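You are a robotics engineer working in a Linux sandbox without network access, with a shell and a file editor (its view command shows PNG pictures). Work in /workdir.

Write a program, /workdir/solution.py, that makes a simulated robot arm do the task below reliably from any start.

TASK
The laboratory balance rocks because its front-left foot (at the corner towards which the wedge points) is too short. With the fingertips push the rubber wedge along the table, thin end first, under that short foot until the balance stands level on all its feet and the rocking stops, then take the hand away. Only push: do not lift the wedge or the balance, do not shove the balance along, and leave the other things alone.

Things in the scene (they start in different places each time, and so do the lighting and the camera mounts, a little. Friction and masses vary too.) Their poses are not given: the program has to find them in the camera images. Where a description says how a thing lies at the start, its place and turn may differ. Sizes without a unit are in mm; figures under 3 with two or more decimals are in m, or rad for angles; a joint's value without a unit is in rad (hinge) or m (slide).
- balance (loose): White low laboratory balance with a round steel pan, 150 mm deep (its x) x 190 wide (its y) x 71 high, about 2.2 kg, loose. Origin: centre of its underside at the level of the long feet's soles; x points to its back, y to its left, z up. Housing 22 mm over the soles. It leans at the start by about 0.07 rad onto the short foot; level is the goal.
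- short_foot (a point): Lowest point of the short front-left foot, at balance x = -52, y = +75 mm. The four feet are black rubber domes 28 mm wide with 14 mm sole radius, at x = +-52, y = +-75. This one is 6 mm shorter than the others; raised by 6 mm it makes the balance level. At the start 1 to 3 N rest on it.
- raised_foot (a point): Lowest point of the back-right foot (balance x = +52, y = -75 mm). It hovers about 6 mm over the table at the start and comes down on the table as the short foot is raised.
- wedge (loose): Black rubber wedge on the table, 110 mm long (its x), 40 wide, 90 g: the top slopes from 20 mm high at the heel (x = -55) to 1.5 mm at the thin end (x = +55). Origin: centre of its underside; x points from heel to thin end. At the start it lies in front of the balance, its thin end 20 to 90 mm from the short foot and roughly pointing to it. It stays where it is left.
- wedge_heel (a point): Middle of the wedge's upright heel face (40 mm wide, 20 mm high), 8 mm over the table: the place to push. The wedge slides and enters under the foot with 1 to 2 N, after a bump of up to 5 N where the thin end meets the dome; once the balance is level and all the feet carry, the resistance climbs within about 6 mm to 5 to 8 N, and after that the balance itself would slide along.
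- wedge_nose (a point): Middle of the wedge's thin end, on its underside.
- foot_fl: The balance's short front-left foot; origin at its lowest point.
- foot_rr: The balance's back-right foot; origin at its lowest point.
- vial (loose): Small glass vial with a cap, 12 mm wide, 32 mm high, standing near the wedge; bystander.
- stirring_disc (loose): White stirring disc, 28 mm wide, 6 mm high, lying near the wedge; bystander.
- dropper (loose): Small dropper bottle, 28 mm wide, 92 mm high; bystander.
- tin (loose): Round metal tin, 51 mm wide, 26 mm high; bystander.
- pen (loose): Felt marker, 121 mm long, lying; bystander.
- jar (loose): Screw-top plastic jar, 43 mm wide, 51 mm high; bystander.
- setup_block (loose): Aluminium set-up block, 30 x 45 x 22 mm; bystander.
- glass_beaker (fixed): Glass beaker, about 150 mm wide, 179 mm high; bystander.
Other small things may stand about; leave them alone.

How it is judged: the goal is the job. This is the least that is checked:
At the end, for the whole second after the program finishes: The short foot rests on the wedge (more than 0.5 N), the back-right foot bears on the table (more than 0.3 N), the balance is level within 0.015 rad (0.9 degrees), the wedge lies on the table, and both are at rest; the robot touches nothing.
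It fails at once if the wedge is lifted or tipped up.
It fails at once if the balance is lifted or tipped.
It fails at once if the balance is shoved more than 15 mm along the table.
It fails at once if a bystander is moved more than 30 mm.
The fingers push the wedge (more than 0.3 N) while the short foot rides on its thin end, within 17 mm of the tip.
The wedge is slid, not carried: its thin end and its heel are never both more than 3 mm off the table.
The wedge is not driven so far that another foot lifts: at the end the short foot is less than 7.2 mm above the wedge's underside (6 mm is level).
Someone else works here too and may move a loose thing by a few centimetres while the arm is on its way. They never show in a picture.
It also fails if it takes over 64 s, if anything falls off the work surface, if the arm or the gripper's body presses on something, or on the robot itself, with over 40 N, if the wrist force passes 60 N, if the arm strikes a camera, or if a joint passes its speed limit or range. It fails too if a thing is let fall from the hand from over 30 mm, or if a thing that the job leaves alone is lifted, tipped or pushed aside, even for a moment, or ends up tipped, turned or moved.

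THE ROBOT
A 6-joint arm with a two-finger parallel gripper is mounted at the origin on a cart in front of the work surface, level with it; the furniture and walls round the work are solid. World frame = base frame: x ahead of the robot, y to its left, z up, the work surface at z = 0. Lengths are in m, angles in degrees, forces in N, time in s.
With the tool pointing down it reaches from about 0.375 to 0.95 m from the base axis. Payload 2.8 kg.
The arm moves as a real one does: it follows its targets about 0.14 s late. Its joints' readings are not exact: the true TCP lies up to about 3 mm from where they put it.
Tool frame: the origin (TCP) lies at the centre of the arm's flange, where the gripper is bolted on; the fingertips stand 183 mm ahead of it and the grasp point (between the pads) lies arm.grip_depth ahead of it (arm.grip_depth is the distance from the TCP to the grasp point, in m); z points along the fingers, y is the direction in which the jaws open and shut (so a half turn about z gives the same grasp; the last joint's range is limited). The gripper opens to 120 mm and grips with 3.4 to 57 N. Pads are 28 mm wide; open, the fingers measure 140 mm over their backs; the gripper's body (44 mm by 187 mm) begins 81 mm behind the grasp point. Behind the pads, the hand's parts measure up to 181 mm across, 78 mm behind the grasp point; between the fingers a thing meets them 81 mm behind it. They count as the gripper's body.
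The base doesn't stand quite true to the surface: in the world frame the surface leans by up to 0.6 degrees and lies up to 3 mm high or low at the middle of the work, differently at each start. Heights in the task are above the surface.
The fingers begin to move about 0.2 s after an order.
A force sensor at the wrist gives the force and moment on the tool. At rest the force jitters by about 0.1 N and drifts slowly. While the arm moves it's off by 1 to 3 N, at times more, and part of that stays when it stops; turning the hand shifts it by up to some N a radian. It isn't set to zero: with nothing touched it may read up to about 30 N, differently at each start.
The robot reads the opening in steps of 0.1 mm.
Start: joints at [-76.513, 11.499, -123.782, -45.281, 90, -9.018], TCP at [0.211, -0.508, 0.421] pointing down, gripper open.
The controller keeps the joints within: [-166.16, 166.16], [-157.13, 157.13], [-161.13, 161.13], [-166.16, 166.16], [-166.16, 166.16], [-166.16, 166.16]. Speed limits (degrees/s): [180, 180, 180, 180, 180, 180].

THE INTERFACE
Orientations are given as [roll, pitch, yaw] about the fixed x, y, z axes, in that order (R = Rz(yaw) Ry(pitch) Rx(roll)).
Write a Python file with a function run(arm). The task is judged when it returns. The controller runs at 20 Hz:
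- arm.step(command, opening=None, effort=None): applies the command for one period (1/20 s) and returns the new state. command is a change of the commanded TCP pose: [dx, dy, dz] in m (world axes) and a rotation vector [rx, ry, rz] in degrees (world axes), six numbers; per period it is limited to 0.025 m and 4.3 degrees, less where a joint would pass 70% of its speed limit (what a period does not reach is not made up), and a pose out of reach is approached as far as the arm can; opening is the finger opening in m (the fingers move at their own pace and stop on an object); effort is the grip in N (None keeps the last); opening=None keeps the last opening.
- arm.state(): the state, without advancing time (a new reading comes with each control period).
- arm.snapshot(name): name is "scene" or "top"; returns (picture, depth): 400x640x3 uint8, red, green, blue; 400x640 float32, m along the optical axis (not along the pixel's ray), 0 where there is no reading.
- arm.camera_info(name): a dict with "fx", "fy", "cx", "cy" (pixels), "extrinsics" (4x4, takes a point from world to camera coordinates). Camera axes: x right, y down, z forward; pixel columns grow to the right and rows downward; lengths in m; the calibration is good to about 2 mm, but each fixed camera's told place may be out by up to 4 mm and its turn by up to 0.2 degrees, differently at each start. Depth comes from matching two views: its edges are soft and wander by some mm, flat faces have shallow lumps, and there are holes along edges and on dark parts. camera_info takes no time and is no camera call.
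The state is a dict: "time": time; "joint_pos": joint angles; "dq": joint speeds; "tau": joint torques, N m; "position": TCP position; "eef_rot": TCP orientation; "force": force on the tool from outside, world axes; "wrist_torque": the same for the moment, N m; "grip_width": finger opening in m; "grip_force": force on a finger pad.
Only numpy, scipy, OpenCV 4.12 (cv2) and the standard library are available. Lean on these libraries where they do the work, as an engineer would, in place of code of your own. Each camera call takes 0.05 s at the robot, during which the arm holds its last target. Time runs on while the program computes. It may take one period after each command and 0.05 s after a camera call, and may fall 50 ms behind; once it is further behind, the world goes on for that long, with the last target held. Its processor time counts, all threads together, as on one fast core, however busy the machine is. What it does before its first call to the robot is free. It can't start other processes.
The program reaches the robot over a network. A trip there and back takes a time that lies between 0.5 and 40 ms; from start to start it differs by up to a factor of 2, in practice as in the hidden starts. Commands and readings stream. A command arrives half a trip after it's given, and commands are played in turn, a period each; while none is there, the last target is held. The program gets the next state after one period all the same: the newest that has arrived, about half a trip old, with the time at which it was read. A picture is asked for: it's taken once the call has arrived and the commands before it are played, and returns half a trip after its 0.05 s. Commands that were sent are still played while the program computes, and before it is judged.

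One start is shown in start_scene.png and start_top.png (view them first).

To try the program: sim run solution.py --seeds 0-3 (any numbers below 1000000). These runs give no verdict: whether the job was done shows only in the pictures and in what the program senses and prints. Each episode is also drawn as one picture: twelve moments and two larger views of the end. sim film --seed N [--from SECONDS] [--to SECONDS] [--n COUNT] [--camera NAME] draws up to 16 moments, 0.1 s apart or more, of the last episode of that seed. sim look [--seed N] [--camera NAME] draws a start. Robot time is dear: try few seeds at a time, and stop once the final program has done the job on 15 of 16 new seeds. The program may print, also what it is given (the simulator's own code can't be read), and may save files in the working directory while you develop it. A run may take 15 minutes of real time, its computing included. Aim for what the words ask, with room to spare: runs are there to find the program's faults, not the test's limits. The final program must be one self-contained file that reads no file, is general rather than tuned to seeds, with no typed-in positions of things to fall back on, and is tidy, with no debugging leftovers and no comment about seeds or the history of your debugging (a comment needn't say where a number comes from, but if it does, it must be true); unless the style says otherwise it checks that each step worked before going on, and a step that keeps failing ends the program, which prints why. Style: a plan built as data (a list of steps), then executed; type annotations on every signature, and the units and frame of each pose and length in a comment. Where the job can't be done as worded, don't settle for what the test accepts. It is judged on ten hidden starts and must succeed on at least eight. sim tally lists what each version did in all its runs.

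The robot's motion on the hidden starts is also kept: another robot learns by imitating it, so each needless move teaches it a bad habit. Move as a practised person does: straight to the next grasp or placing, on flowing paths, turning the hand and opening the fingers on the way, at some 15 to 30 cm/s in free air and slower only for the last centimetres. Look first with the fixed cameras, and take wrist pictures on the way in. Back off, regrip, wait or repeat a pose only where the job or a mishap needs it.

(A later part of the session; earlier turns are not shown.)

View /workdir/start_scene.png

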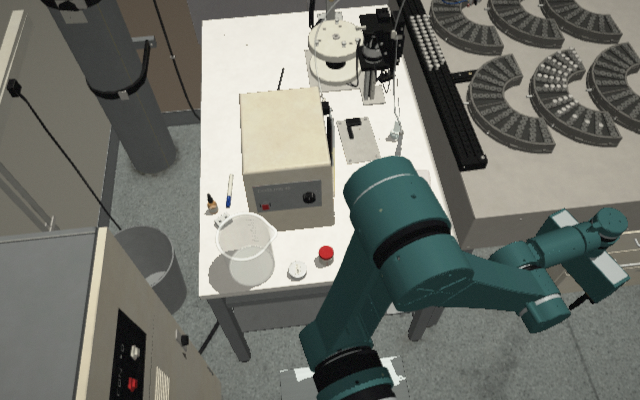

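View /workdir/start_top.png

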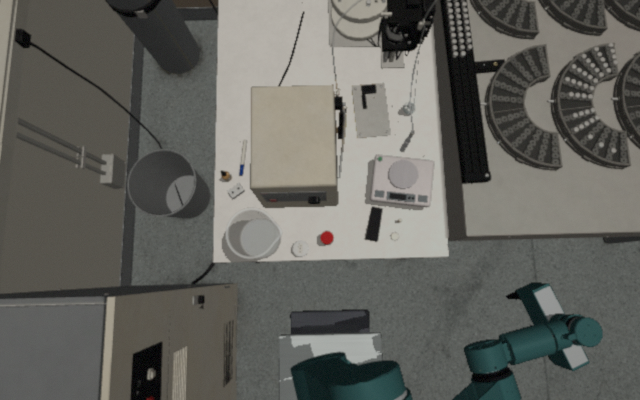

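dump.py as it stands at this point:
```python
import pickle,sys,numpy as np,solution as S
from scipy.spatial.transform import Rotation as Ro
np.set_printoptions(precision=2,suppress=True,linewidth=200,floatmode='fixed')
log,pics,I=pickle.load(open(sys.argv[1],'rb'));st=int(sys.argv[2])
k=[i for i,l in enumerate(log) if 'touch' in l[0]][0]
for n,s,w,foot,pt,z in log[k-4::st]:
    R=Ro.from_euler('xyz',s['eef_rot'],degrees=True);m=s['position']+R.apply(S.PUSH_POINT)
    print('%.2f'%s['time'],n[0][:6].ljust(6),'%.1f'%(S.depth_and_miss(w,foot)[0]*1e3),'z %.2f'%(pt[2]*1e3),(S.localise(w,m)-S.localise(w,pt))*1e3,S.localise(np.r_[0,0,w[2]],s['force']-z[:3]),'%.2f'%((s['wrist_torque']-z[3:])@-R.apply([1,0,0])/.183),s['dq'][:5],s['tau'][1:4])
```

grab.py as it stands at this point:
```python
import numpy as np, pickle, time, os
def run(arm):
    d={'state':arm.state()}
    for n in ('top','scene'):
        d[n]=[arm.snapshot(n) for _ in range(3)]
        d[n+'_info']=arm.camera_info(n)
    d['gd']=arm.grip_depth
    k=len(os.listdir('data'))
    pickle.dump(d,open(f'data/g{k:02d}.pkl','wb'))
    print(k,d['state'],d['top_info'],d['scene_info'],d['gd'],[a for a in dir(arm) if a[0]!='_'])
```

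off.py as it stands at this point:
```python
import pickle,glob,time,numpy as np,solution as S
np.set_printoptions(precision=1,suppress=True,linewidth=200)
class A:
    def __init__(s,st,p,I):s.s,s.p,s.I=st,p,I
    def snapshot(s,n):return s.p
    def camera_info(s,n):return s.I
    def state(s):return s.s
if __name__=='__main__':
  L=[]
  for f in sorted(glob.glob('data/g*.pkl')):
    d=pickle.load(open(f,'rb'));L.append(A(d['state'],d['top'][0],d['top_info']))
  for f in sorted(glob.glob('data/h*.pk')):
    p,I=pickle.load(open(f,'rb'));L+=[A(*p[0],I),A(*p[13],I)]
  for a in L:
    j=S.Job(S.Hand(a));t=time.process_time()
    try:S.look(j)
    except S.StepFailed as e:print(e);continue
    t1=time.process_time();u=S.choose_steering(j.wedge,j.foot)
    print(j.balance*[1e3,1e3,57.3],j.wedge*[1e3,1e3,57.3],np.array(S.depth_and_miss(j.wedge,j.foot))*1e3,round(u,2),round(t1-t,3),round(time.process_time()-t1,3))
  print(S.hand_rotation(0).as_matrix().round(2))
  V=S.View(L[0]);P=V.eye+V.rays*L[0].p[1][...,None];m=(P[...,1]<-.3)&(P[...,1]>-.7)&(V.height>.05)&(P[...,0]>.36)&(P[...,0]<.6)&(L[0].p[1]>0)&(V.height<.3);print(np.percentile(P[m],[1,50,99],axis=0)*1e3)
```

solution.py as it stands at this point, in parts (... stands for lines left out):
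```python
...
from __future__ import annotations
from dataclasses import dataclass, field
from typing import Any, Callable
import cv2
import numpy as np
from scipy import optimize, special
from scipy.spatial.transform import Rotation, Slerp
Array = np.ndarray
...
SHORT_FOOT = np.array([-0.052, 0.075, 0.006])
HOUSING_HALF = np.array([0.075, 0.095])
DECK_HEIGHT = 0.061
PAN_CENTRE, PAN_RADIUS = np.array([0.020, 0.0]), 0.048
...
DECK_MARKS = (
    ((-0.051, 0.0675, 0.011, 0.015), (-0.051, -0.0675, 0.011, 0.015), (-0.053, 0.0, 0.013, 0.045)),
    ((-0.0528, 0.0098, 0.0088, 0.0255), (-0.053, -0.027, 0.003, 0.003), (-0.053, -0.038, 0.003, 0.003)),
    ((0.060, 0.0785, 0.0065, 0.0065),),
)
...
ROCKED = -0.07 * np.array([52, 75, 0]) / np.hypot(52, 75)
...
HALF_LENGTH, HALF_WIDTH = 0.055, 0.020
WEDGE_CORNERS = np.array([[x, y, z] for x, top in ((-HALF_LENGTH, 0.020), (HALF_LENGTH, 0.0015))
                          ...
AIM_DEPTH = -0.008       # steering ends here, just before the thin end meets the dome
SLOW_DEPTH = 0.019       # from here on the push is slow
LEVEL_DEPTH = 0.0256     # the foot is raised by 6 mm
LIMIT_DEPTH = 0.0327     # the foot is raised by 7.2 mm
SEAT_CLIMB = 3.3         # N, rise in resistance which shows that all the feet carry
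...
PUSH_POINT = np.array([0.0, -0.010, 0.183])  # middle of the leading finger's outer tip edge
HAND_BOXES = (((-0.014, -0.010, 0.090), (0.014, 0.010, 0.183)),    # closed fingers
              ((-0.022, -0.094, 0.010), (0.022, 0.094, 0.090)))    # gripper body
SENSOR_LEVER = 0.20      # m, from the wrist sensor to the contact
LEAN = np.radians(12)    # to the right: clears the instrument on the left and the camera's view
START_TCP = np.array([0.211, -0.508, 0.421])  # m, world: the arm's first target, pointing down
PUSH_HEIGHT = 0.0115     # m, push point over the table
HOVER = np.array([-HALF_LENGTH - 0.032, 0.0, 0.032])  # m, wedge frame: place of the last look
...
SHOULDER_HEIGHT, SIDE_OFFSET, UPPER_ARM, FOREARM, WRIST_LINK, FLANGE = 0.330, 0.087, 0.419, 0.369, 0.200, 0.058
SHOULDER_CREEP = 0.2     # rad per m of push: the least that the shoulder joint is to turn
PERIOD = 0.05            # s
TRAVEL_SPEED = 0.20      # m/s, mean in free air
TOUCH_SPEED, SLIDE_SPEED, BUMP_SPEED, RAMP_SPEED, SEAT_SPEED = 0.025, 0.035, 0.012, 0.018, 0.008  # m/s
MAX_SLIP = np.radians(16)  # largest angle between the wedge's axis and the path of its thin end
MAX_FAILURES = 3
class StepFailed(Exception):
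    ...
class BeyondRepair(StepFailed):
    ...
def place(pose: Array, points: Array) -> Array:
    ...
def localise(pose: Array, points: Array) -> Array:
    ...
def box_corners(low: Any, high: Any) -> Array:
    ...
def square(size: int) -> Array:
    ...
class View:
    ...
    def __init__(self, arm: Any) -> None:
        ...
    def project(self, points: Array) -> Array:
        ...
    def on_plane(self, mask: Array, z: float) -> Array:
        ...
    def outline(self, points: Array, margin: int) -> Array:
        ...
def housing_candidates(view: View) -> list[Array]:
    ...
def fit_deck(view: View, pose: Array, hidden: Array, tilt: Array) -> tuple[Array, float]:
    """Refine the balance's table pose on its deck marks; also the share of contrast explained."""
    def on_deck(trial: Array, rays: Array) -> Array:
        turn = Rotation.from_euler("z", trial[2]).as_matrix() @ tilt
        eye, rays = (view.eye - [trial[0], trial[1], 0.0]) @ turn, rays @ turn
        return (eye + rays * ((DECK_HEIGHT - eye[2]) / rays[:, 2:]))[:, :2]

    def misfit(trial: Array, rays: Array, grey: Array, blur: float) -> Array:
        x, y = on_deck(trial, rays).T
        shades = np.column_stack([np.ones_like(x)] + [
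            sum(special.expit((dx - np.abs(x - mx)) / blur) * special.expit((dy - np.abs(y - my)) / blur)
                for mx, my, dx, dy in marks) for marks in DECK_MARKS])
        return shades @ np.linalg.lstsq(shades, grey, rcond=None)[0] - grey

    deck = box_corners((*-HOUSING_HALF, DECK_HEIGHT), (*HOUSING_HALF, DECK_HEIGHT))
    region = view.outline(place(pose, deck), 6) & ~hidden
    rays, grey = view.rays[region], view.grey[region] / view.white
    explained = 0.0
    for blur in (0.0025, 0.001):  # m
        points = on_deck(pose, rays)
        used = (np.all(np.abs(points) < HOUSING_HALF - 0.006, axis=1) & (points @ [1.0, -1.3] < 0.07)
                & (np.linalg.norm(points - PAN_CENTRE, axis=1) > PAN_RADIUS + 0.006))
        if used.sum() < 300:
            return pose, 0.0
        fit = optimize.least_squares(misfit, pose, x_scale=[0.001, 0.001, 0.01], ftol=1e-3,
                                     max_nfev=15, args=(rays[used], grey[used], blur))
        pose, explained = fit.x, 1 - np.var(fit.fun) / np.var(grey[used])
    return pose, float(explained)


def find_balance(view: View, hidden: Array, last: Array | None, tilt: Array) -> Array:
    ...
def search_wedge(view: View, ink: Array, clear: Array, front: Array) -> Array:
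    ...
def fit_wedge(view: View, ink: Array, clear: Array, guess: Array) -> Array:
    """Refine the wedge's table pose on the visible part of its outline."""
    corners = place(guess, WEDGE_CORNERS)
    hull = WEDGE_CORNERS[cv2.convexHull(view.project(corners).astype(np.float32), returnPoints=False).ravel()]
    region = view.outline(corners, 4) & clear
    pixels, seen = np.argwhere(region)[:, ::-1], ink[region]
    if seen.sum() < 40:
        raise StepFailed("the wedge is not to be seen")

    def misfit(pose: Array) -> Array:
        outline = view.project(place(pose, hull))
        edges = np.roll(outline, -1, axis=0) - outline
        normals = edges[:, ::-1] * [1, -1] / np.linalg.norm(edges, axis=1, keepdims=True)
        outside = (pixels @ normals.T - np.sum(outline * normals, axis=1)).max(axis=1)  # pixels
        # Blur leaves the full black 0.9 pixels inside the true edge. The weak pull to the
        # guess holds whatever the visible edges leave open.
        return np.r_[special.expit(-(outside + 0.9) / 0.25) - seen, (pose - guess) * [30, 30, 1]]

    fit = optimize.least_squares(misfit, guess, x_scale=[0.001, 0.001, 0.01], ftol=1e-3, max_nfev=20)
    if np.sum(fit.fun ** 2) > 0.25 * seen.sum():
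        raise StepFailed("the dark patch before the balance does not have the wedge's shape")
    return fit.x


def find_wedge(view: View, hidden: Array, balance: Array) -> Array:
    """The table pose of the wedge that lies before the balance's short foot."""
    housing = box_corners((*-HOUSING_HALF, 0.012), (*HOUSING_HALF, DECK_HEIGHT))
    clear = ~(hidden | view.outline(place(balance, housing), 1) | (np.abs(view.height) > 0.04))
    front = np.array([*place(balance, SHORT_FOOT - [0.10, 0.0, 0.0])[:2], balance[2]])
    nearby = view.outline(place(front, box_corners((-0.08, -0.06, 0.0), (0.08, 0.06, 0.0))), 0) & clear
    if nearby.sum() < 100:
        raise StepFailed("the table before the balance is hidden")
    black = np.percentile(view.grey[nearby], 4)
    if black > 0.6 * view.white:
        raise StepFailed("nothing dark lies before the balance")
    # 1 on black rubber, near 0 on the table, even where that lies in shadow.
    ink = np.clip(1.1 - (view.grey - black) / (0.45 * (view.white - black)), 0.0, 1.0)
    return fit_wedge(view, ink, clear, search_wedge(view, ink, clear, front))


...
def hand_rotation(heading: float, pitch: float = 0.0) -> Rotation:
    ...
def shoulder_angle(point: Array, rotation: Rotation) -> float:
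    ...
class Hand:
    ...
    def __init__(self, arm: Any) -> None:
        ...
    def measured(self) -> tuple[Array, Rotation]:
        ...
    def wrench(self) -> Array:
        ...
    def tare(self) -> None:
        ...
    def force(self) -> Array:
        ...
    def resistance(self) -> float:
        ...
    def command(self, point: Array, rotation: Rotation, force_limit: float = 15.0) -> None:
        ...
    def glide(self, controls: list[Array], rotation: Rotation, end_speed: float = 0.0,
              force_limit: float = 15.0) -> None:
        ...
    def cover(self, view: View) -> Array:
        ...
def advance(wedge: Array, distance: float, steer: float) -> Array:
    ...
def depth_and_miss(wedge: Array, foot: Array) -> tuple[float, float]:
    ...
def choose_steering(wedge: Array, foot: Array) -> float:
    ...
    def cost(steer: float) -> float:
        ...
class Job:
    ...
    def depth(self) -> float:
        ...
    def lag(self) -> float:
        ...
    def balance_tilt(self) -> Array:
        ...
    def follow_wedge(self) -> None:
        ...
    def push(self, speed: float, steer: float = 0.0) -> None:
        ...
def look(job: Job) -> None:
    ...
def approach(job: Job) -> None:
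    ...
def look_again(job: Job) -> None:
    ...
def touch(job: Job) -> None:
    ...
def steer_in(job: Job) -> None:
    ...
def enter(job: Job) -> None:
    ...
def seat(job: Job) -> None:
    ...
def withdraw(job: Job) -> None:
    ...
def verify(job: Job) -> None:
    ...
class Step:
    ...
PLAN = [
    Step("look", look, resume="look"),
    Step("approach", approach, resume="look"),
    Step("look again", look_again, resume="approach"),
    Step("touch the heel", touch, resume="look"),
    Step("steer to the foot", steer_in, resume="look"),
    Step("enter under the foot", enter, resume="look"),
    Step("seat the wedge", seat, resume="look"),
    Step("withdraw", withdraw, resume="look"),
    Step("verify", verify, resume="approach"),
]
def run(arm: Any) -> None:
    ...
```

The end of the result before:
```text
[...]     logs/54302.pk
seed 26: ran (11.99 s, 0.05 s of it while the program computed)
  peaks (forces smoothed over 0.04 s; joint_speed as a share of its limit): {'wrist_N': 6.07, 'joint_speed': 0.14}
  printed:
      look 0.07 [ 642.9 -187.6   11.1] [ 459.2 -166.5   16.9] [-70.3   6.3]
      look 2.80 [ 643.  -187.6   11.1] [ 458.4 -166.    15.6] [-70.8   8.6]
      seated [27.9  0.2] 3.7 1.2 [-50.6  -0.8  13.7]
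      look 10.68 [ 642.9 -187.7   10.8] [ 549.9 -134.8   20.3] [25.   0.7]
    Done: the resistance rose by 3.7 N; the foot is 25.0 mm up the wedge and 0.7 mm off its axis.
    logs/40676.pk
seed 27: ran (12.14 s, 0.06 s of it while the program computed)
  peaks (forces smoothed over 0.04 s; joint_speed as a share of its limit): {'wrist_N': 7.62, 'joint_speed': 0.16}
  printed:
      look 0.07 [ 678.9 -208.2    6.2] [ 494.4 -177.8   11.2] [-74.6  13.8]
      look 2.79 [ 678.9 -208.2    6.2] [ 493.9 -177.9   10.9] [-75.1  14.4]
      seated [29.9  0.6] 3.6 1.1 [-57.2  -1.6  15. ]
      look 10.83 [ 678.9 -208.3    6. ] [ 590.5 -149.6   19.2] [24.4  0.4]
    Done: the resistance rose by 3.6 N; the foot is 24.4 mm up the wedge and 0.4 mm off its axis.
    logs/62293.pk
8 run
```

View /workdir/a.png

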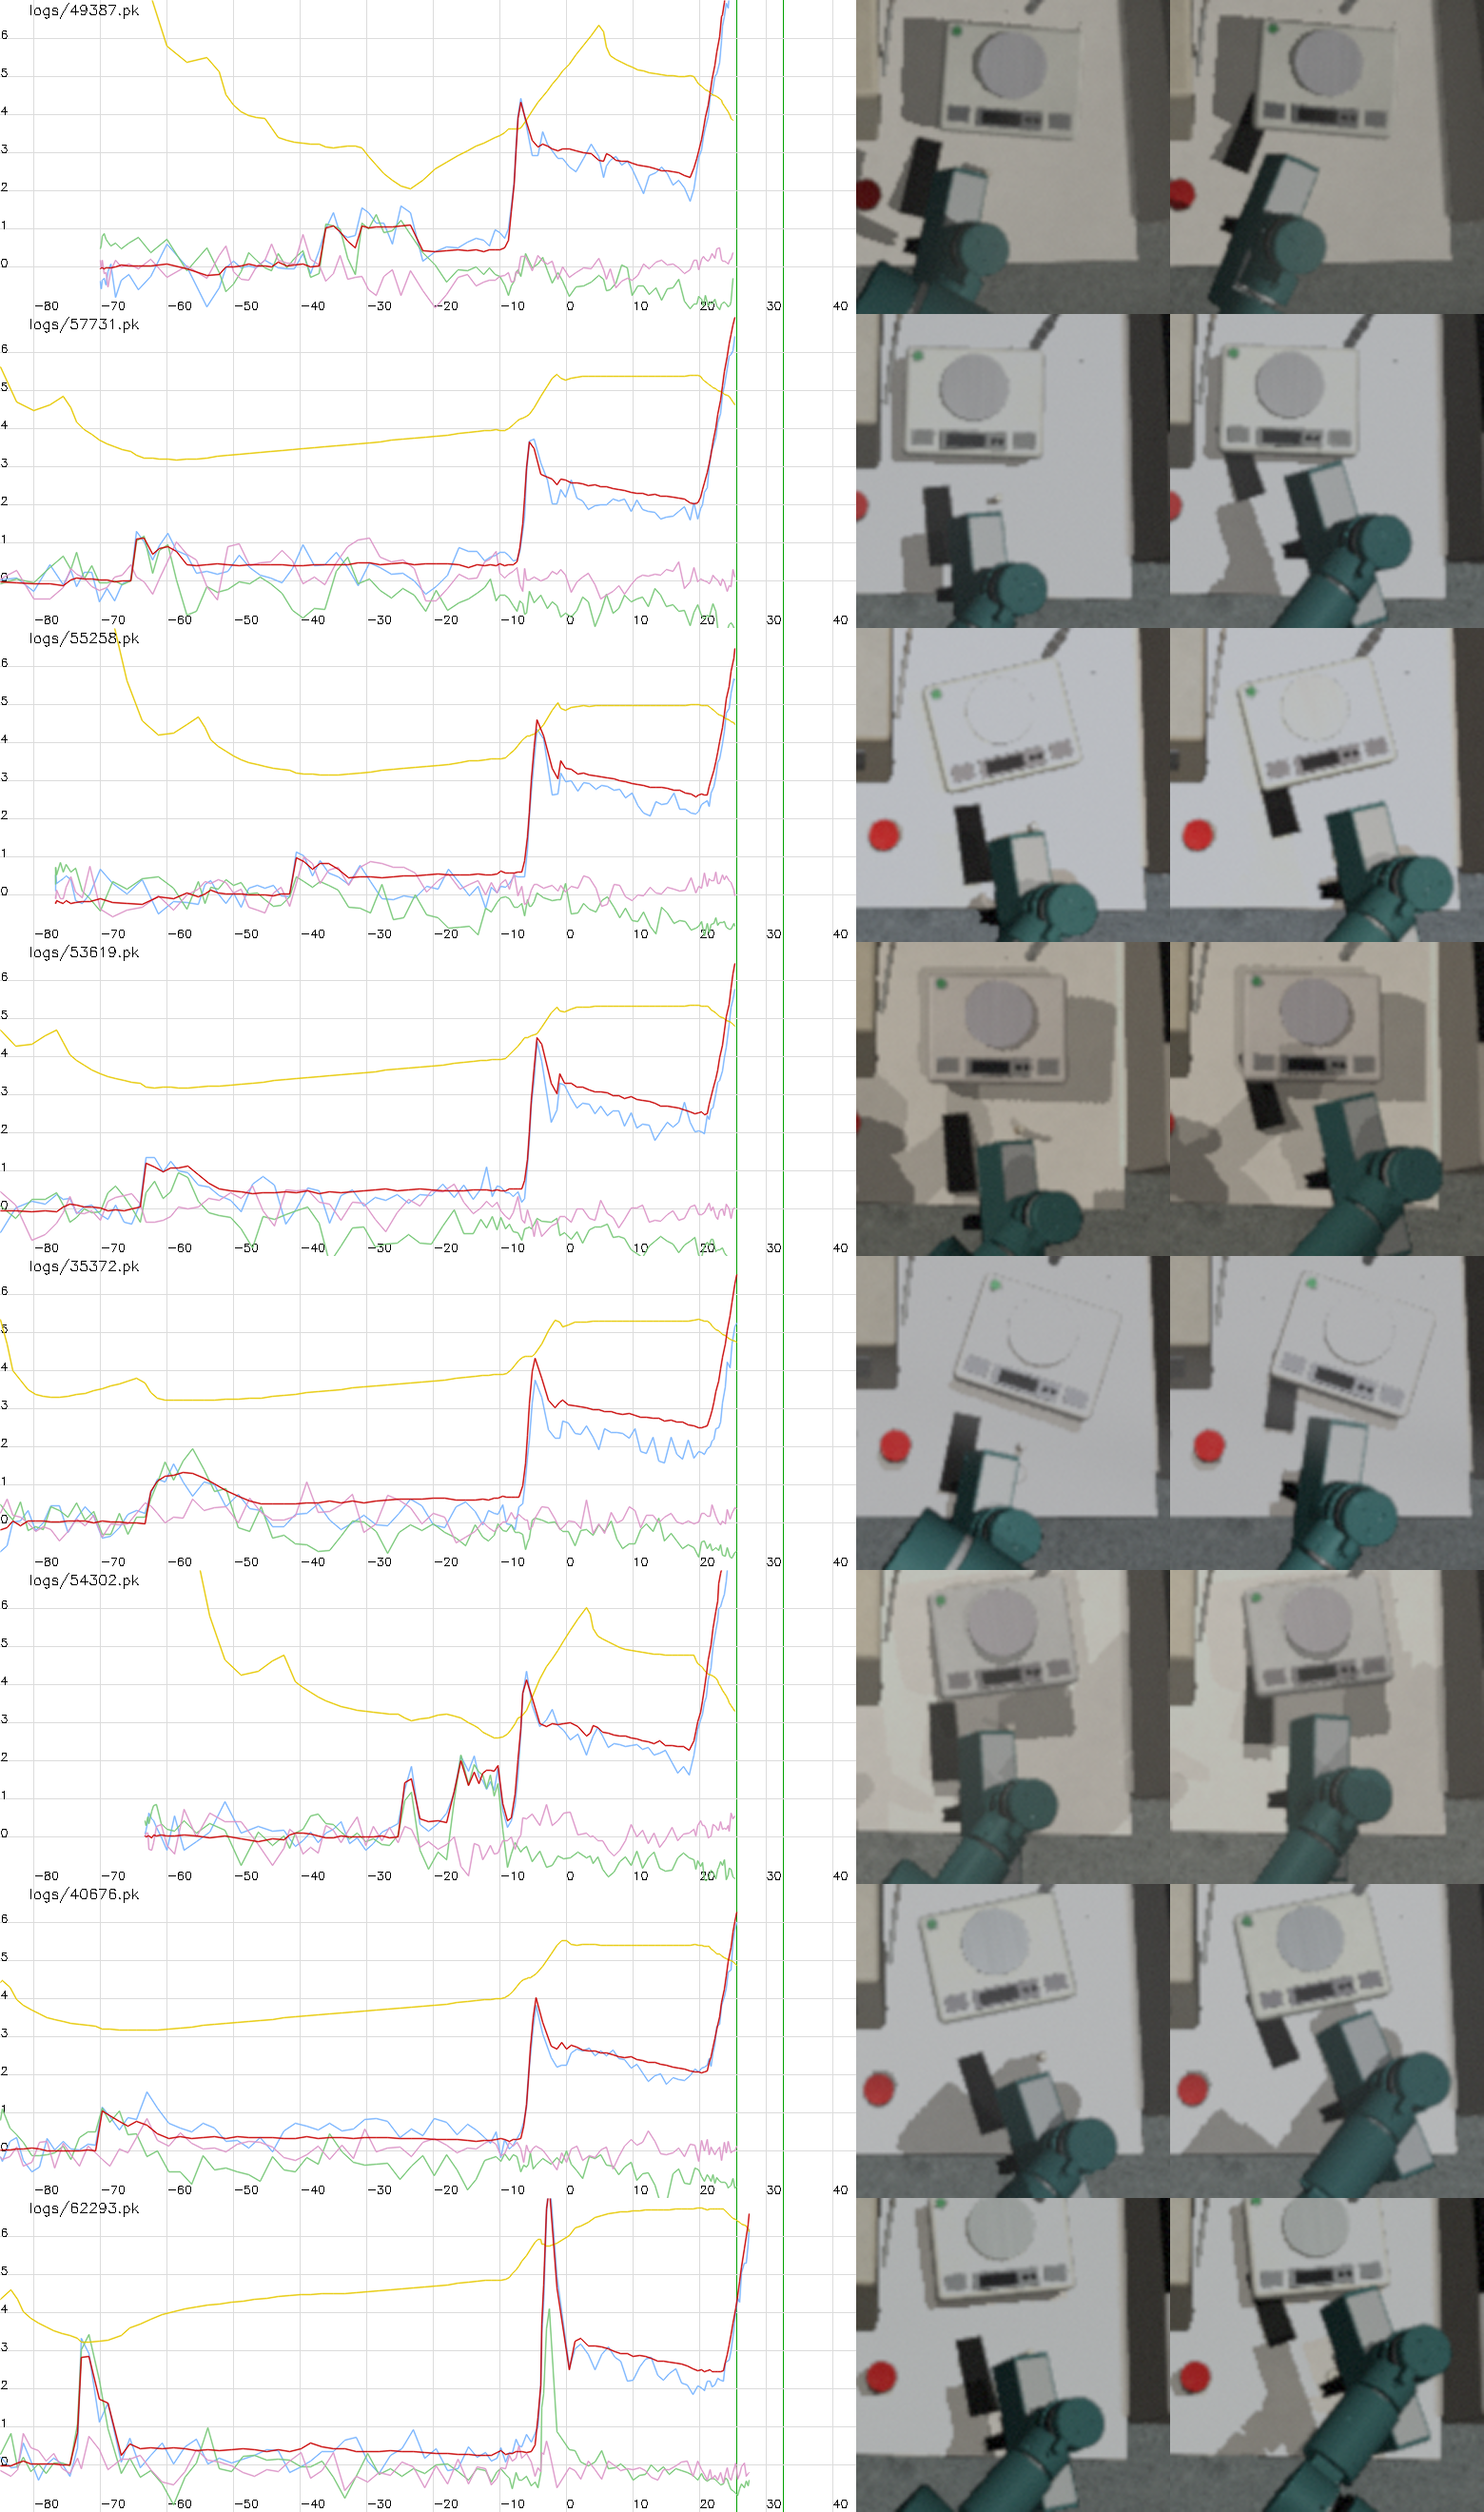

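```bash
cd /workdir; python3 dump.py logs/49387.pk 3 | cut -c1-130 | sed -n 6,32p; cat > grab.py <<'E'
import pickle
def run(arm):
    I=arm.camera_info('top');s=arm.state()
    pickle.dump(([(s,arm.snapshot('top'))],I),open('data/k%d.pk'%int(I['extrinsics'][2,3]*1e6%1e5),'wb'))
E
sim run grab.py --seeds 100-123 | tail -1
cat > marg.py <<'E'
import pickle,glob,numpy as np,cv2,re
from off import A
src=open('solution.py').read()
src=src.replace("    if black >","    M['black']=black/view.white\n    if black >").replace("    if np.sum(fit.fun ** 2) >","    M['res']=np.sum(fit.fun**2)/seen.sum();M['n']=seen.sum()\n    if np.sum(fit.fun ** 2) >").replace("    return pose, float(explained)","    M['ex']=max(M.get('ex',0),explained)\n    return pose, float(explained)")
import types,sys;S=types.ModuleType('S');sys.modules['S']=S;S.M={};exec(src,S.__dict__)
np.set_printoptions(precision=1,suppress=True,linewidth=200)
T=[]
for f in sorted(glob.glob('data/k*.pk'))+sorted(glob.glob('logs/*.pk')):
    d=pickle.load(open(f,'rb'));pics,I=d[-2:];j=None;o=''
    for k,p in enumerate(pics[:3]):
        a=A(*p,I);S.M.clear()
        if j is None:j=S.Job(S.Hand(a))
        j.hand.arm=a
        if k==2:j.wedge=d[0][-1][2]
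        try:S.look(j);o+=str(np.array(S.depth_and_miss(j.wedge,j.foot))*1e3)
        except S.StepFailed as e:o+=str(e)
        o+=' '+' '.join('%s %.2f'%x for x in S.M.items())+' | '
        if f[0]=='d':
            V=S.View(a);im=cv2.resize(p[1][0][120:280,320:460,::-1],None,fx=2,fy=2,interpolation=cv2.INTER_CUBIC)
            if j.wedge is not None:
                for q in V.project(np.vstack([S.place(j.wedge,S.WEDGE_CORNERS[[1,3,5,7]]),j.foot])):cv2.circle(im,tuple(int(round(v)) for v in(q-[320,120]+.25)*2),2,(0,0,255),-1)
            T.append(im)
    print(f,o)
cv2.imwrite('a.png',np.vstack([np.hstack(T[i:i+6]) for i in range(0,24,6)]))
D=[]
for f in sorted(glob.glob('logs/*.pk')):
    _,pics,I=pickle.load(open(f,'rb'));D.append(cv2.resize(np.clip(128+1.5*(pics[1][1][0].astype(int)-pics[0][1][0]),0,255).astype('u1')[120:280,200:460],None,fx=1.7,fy=1.7))
cv2.imwrite('b.png',np.vstack([np.hstack(D[i:i+4]) for i in range(0,12,4)]))
E
python3 marg.py
```

View /workdir/a.png

View /workdir/b.png

```text
3.80 glide  -36.8 z 12.52 [-4.94 -0.82  3.13] [0.27 0.18 0.36] 0.02 [2.51 6.98 7.86 0.17 0.05] [-15.40   7.66  -6.55]
3.95 follow -36.8 z 11.50 [-2.22 -0.86  2.50] [ 1.06 -0.32  0.50] -0.26 [1.71 0.06 6.73 3.89 0.57] [-14.38   6.67  -0.25]
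4.10 follow -36.8 z 11.50 [-2.05 -0.48  1.24] [-0.14 -0.14 -0.47] -0.02 [ 0.79 -0.03  3.55  3.16  0.31] [-12.50   7.39  -0.86]
4.25 follow -36.8 z 11.50 [-2.33 -0.38  0.91] [ 0.04 -0.00  0.17] 0.02 [0.63 0.03 3.24 2.17 0.32] [-9.46  7.63 -0.82]
4.40 follow -36.8 z 11.50 [-2.81 -0.28  0.38] [0.05 0.17 0.34] 0.12 [0.71 0.43 3.21 1.72 0.40] [-13.09   7.93  -0.89]
4.55 follow -36.8 z 11.50 [-2.91 -0.23  0.23] [-0.35  0.83  0.41] 0.06 [0.65 0.29 3.22 1.62 0.36] [-12.81   7.90  -0.80]
4.70 follow -36.8 z 11.50 [-3.14 -0.28  0.14] [-1.00 -0.38  1.10] 1.11 [0.57 0.19 2.67 1.76 0.38] [-12.77   8.40  -0.86]
4.85 follow -27.9 z 11.52 [-3.25 -0.95  0.13] [-0.77 -0.34  0.20] 0.73 [1.25 0.76 3.44 0.64 0.19] [-12.07   8.57  -1.03]
5.00 follow -23.7 z 11.60 [-4.19 -1.89 -0.21] [-1.41 -0.62  0.99] 1.11 [2.98 1.77 3.66 0.14 0.49] [-12.56   8.93  -2.61]
5.15 follow -19.3 z 11.68 [-5.08 -1.71 -0.93] [-0.60 -0.08  0.94] 1.14 [ 3.02  1.64  4.04 -0.06  0.32] [-13.20   8.97  -5.72]
5.30 follow -14.7 z 11.76 [-5.05 -1.54 -0.99] [-0.14 -0.63  0.36] 0.44 [ 2.64  1.40  4.48 -1.90  0.17] [-14.15   8.91  -7.01]
5.45 follow -11.2 z 11.83 [-3.94 -1.30 -0.42] [-0.48 -0.29 -0.10] 0.48 [ 2.00  0.99  3.83 -0.48  0.09] [-14.21   8.74  -6.97]
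5.60 follow -9.2 z 11.87 [-2.61 -0.91 -0.12] [-0.69 -0.41 -0.21] 0.43 [ 1.32  0.63  2.61 -0.12  0.00] [-14.38   8.65  -7.02]
5.75 follow -7.5 z 11.90 [-1.87 -0.66  0.04] [-0.88 -0.25 -0.27] 0.49 [ 0.79  0.32  1.70  0.01 -0.09] [-14.49   8.95  -6.87]
5.90 follow -5.7 z 12.21 [-1.85 -0.28 -0.09] [-1.57 -0.42 -0.51] 1.57 [0.23 0.21 0.94 0.16 0.04] [-14.76   9.42  -6.49]
6.05 follow -3.9 z 12.66 [-2.66 -0.08 -0.55] [-3.93 -0.20 -0.09] 4.24 [0.07 0.24 0.89 0.05 0.02] [-15.33  11.11  -6.75]
6.20 follow -2.1 z 13.11 [-2.32 -0.17 -0.52] [-2.91 -0.11 -0.03] 3.61 [-0.04 -0.00  1.81 -0.16  0.00] [-15.31  10.75  -7.47]
6.35 follow -0.3 z 13.26 [-1.91 -0.28 -0.15] [-3.21  0.05 -0.12] 3.45 [ 0.04  0.06  1.42  0.10 -0.04] [-15.34  10.89  -7.60]
6.50 follow 2.0 z 13.26 [-1.54 -0.41  0.37] [-2.85 -0.02 -0.39] 3.36 [-0.00  0.19  1.67  0.03 -0.03] [-15.38  10.94  -6.31]
6.65 follow 4.7 z 13.26 [-1.15 -0.59  1.05] [-2.84 -0.03 -0.51] 3.26 [-0.04  0.18  2.27 -0.02  0.06] [-15.50  10.90  -3.38]
6.80 follow 7.4 z 13.26 [-0.83 -0.38  1.40] [-2.33 -0.08 -0.33] 3.02 [0.03 0.28 2.36 3.06 0.13] [-15.14  10.63  -1.42]
6.95 follow 10.1 z 13.26 [-1.67 -0.30  0.69] [-2.89 -0.55 -0.43] 3.05 [0.07 0.13 2.46 2.12 0.08] [-15.74  10.97  -1.53]
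7.10 follow 12.8 z 13.26 [-1.90 -0.21  0.48] [-2.57 -0.37 -0.75] 2.97 [0.05 0.29 2.46 1.71 0.01] [-15.80  11.03  -1.52]
7.25 follow 15.5 z 13.26 [-2.03 -0.25  0.34] [-2.39 -0.06 -0.74] 2.85 [ 0.03  0.20  2.43  1.73 -0.03] [-15.91  11.08  -1.49]
7.40 follow 18.2 z 13.26 [-2.11 -0.28  0.27] [-2.44  0.04 -0.59] 2.74 [0.09 0.22 2.40 1.56 0.02] [-15.98  11.15  -1.48]
7.55 follow 20.3 z 13.26 [-1.96 -0.30  0.24] [-2.07 -0.20 -0.90] 2.61 [ 0.07  0.22  2.28  1.56 -0.03] [-16.17  11.00  -1.51]
7.70 follow 21.5 z 13.26 [-1.48 -0.29  0.12] [-2.53  0.15 -0.99] 3.09 [0.14 0.15 1.13 1.18 0.03] [-16.37  11.32  -1.62]
24 run
data/k20857.pk [-47.    8.8] ex 0.97 black 0.15 res 0.01 n 342.51 | 
data/k20895.pk [-45.3  -9. ] ex 0.98 black 0.34 res 0.01 n 345.64 | 
data/k21799.pk [-51.4 -20.8] ex 0.94 black 0.14 res 0.01 n 346.49 | 
data/k23646.pk [-30.5 -21.2] ex 0.97 black 0.13 res 0.01 n 336.77 | 
data/k25404.pk [-37.8   3.7] ex 0.98 black 0.13 res 0.01 n 329.02 | 
data/k26797.pk [-35.1   8.7] ex 0.96 black 0.14 res 0.01 n 339.56 | 
data/k28144.pk [-73.7   6.1] ex 0.97 black 0.37 res 0.01 n 362.72 | 
data/k31612.pk [-60.5 -15.7] ex 0.98 black 0.19 res 0.01 n 321.71 | 
data/k32901.pk [-31.8 -10.9] ex 0.98 black 0.17 res 0.01 n 334.37 | 
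data/k34199.pk [-39.5 -22.3] ex 0.98 black 0.17 res 0.01 n 336.55 | 
data/k35750.pk [-54.1   4.4] ex 0.98 black 0.20 res 0.01 n 331.37 | 
data/k35874.pk [-61.4  -3.8] ex 0.98 black 0.39 res 0.01 n 341.52 | 
data/k37465.pk [-71.8  -9.2] ex 0.98 black 0.14 res 0.01 n 323.24 | 
data/k42414.pk [-43.7  15.8] ex 0.98 black 0.16 res 0.01 n 317.61 | 
data/k47551.pk [-56.4   4.6] ex 0.98 black 0.20 res 0.01 n 330.83 | 
data/k47618.pk [-42.4  13.7] ex 0.97 black 0.16 res 0.02 n 351.14 | 
data/k50243.pk [-56.7  -3.9] ex 0.96 black 0.30 res 0.02 n 345.32 | 
data/k50643.pk [-41.7 -22.4] ex 0.98 black 0.14 res 0.01 n 316.82 | 
data/k50896.pk [-45.2 -10.1] ex 0.98 black 0.17 res 0.01 n 329.14 | 
data/k53164.pk [-56.7  10.5] ex 0.98 black 0.31 res 0.01 n 328.81 | 
data/k64391.pk [-54.   -6.8] ex 0.98 black 0.11 res 0.01 n 335.66 | 
data/k68648.pk [-56.1  20.5] ex 0.97 black 0.29 res 0.01 n 332.02 | 
data/k9045.pk [-54.1  -9.6] ex 0.97 black 0.14 res 0.01 n 342.01 | 
data/k9544.pk [-76.4  -6.4] ex 0.78 black 0.09 res 0.01 n 347.52 | 
logs/35372.pk [-63.2   7.7] ex 0.98 black 0.21 res 0.07 n 292.33 | [-63.2   8.8] ex 0.98 black 0.27 res 0.05 n 162.58 | [24.1  1.4] ex 0.98 black 0.41 res 0.01 n 194.64 | 
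logs/40676.pk [-70.3   6.3] ex 0.98 black 0.27 res 0.01 n 342.10 | [-70.8   8.6] ex 0.98 black 0.25 res 0.02 n 228.41 | [25.   0.7] ex 0.98 black 0.27 res 0.00 n 182.16 | 
logs/41277.pk [-44.3  21.4] ex 0.96 black 0.32 res 0.01 n 352.32 | [-44.2  21.8] ex 0.96 black 0.31 res 0.02 n 206.49 | [23.8  6.8] ex 0.98 black 0.31 res 0.02 n 185.40 | 
logs/49387.pk [-36.8 -23.9] ex 0.97 black 0.16 res 0.02 n 355.66 | [-36.4 -21.8] ex 0.97 black 0.16 res 0.01 n 157.48 | [ 25.7 -13.3] ex 0.97 black 0.15 res 0.01 n 168.39 | 
logs/49900.pk [-52.3  -2.4] ex 0.98 black 0.15 res 0.01 n 331.24 | [-53.   -2.1] ex 0.98 black 0.10 res 0.02 n 220.85 | [25.2  2.2] ex 0.99 black 0.15 res 0.00 n 183.49 | 
logs/53619.pk [-63.7  16.3] ex 0.96 black 0.13 res 0.01 n 341.23 | [-63.1  17.7] ex 0.96 black 0.11 res 0.01 n 241.74 | [23.2  2.3] ex 0.93 black 0.13 res 0.02 n 203.04 | 
logs/54302.pk [-25.1 -13.2] ex 0.93 black 0.33 res 0.02 n 355.03 | [-24.9 -13.1] ex 0.93 black 0.30 res 0.01 n 216.04 | [24.7 -8. ] ex 0.89 black 0.31 res 0.03 n 204.95 | 
logs/55258.pk [-41.2   9.9] ex 0.98 black 0.17 res 0.01 n 326.61 | [-41.2   9.8] ex 0.98 black 0.15 res 0.01 n 209.85 | [24.9  2.5] ex 0.98 black 0.16 res 0.00 n 173.01 | 
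logs/57731.pk [-65.2  21.1] ex 0.96 black 0.28 res 0.01 n 346.59 | [-64.7  22.7] ex 0.96 black 0.28 res 0.02 n 203.42 | [24.   2.5] ex 0.96 black 0.29 res 0.02 n 182.41 | 
logs/62293.pk [-74.6  13.8] ex 0.98 black 0.16 res 0.01 n 331.96 | [-75.1  14.4] ex 0.98 black 0.11 res 0.01 n 221.69 | [24.4  0.4] ex 0.98 black 0.16 res 0.01 n 178.71 | 
logs/7449.pk [-43.8  20.2] ex 0.98 black 0.14 res 0.01 n 360.90 | [-43.   20.5] ex 0.98 black 0.15 res 0.02 n 171.32 | [25.4  2.4] ex 0.98 black 0.15 res 0.00 n 177.09 | 
logs/9127.pk [-50.9  -2.2] ex 0.98 black 0.14 res 0.01 n 347.14 | [-51.8  -0.7] ex 0.98 black 0.07 res 0.01 n 225.69 | [24.3  3.1] ex 0.98 black 0.08 res 0.01 n 199.07 |
```

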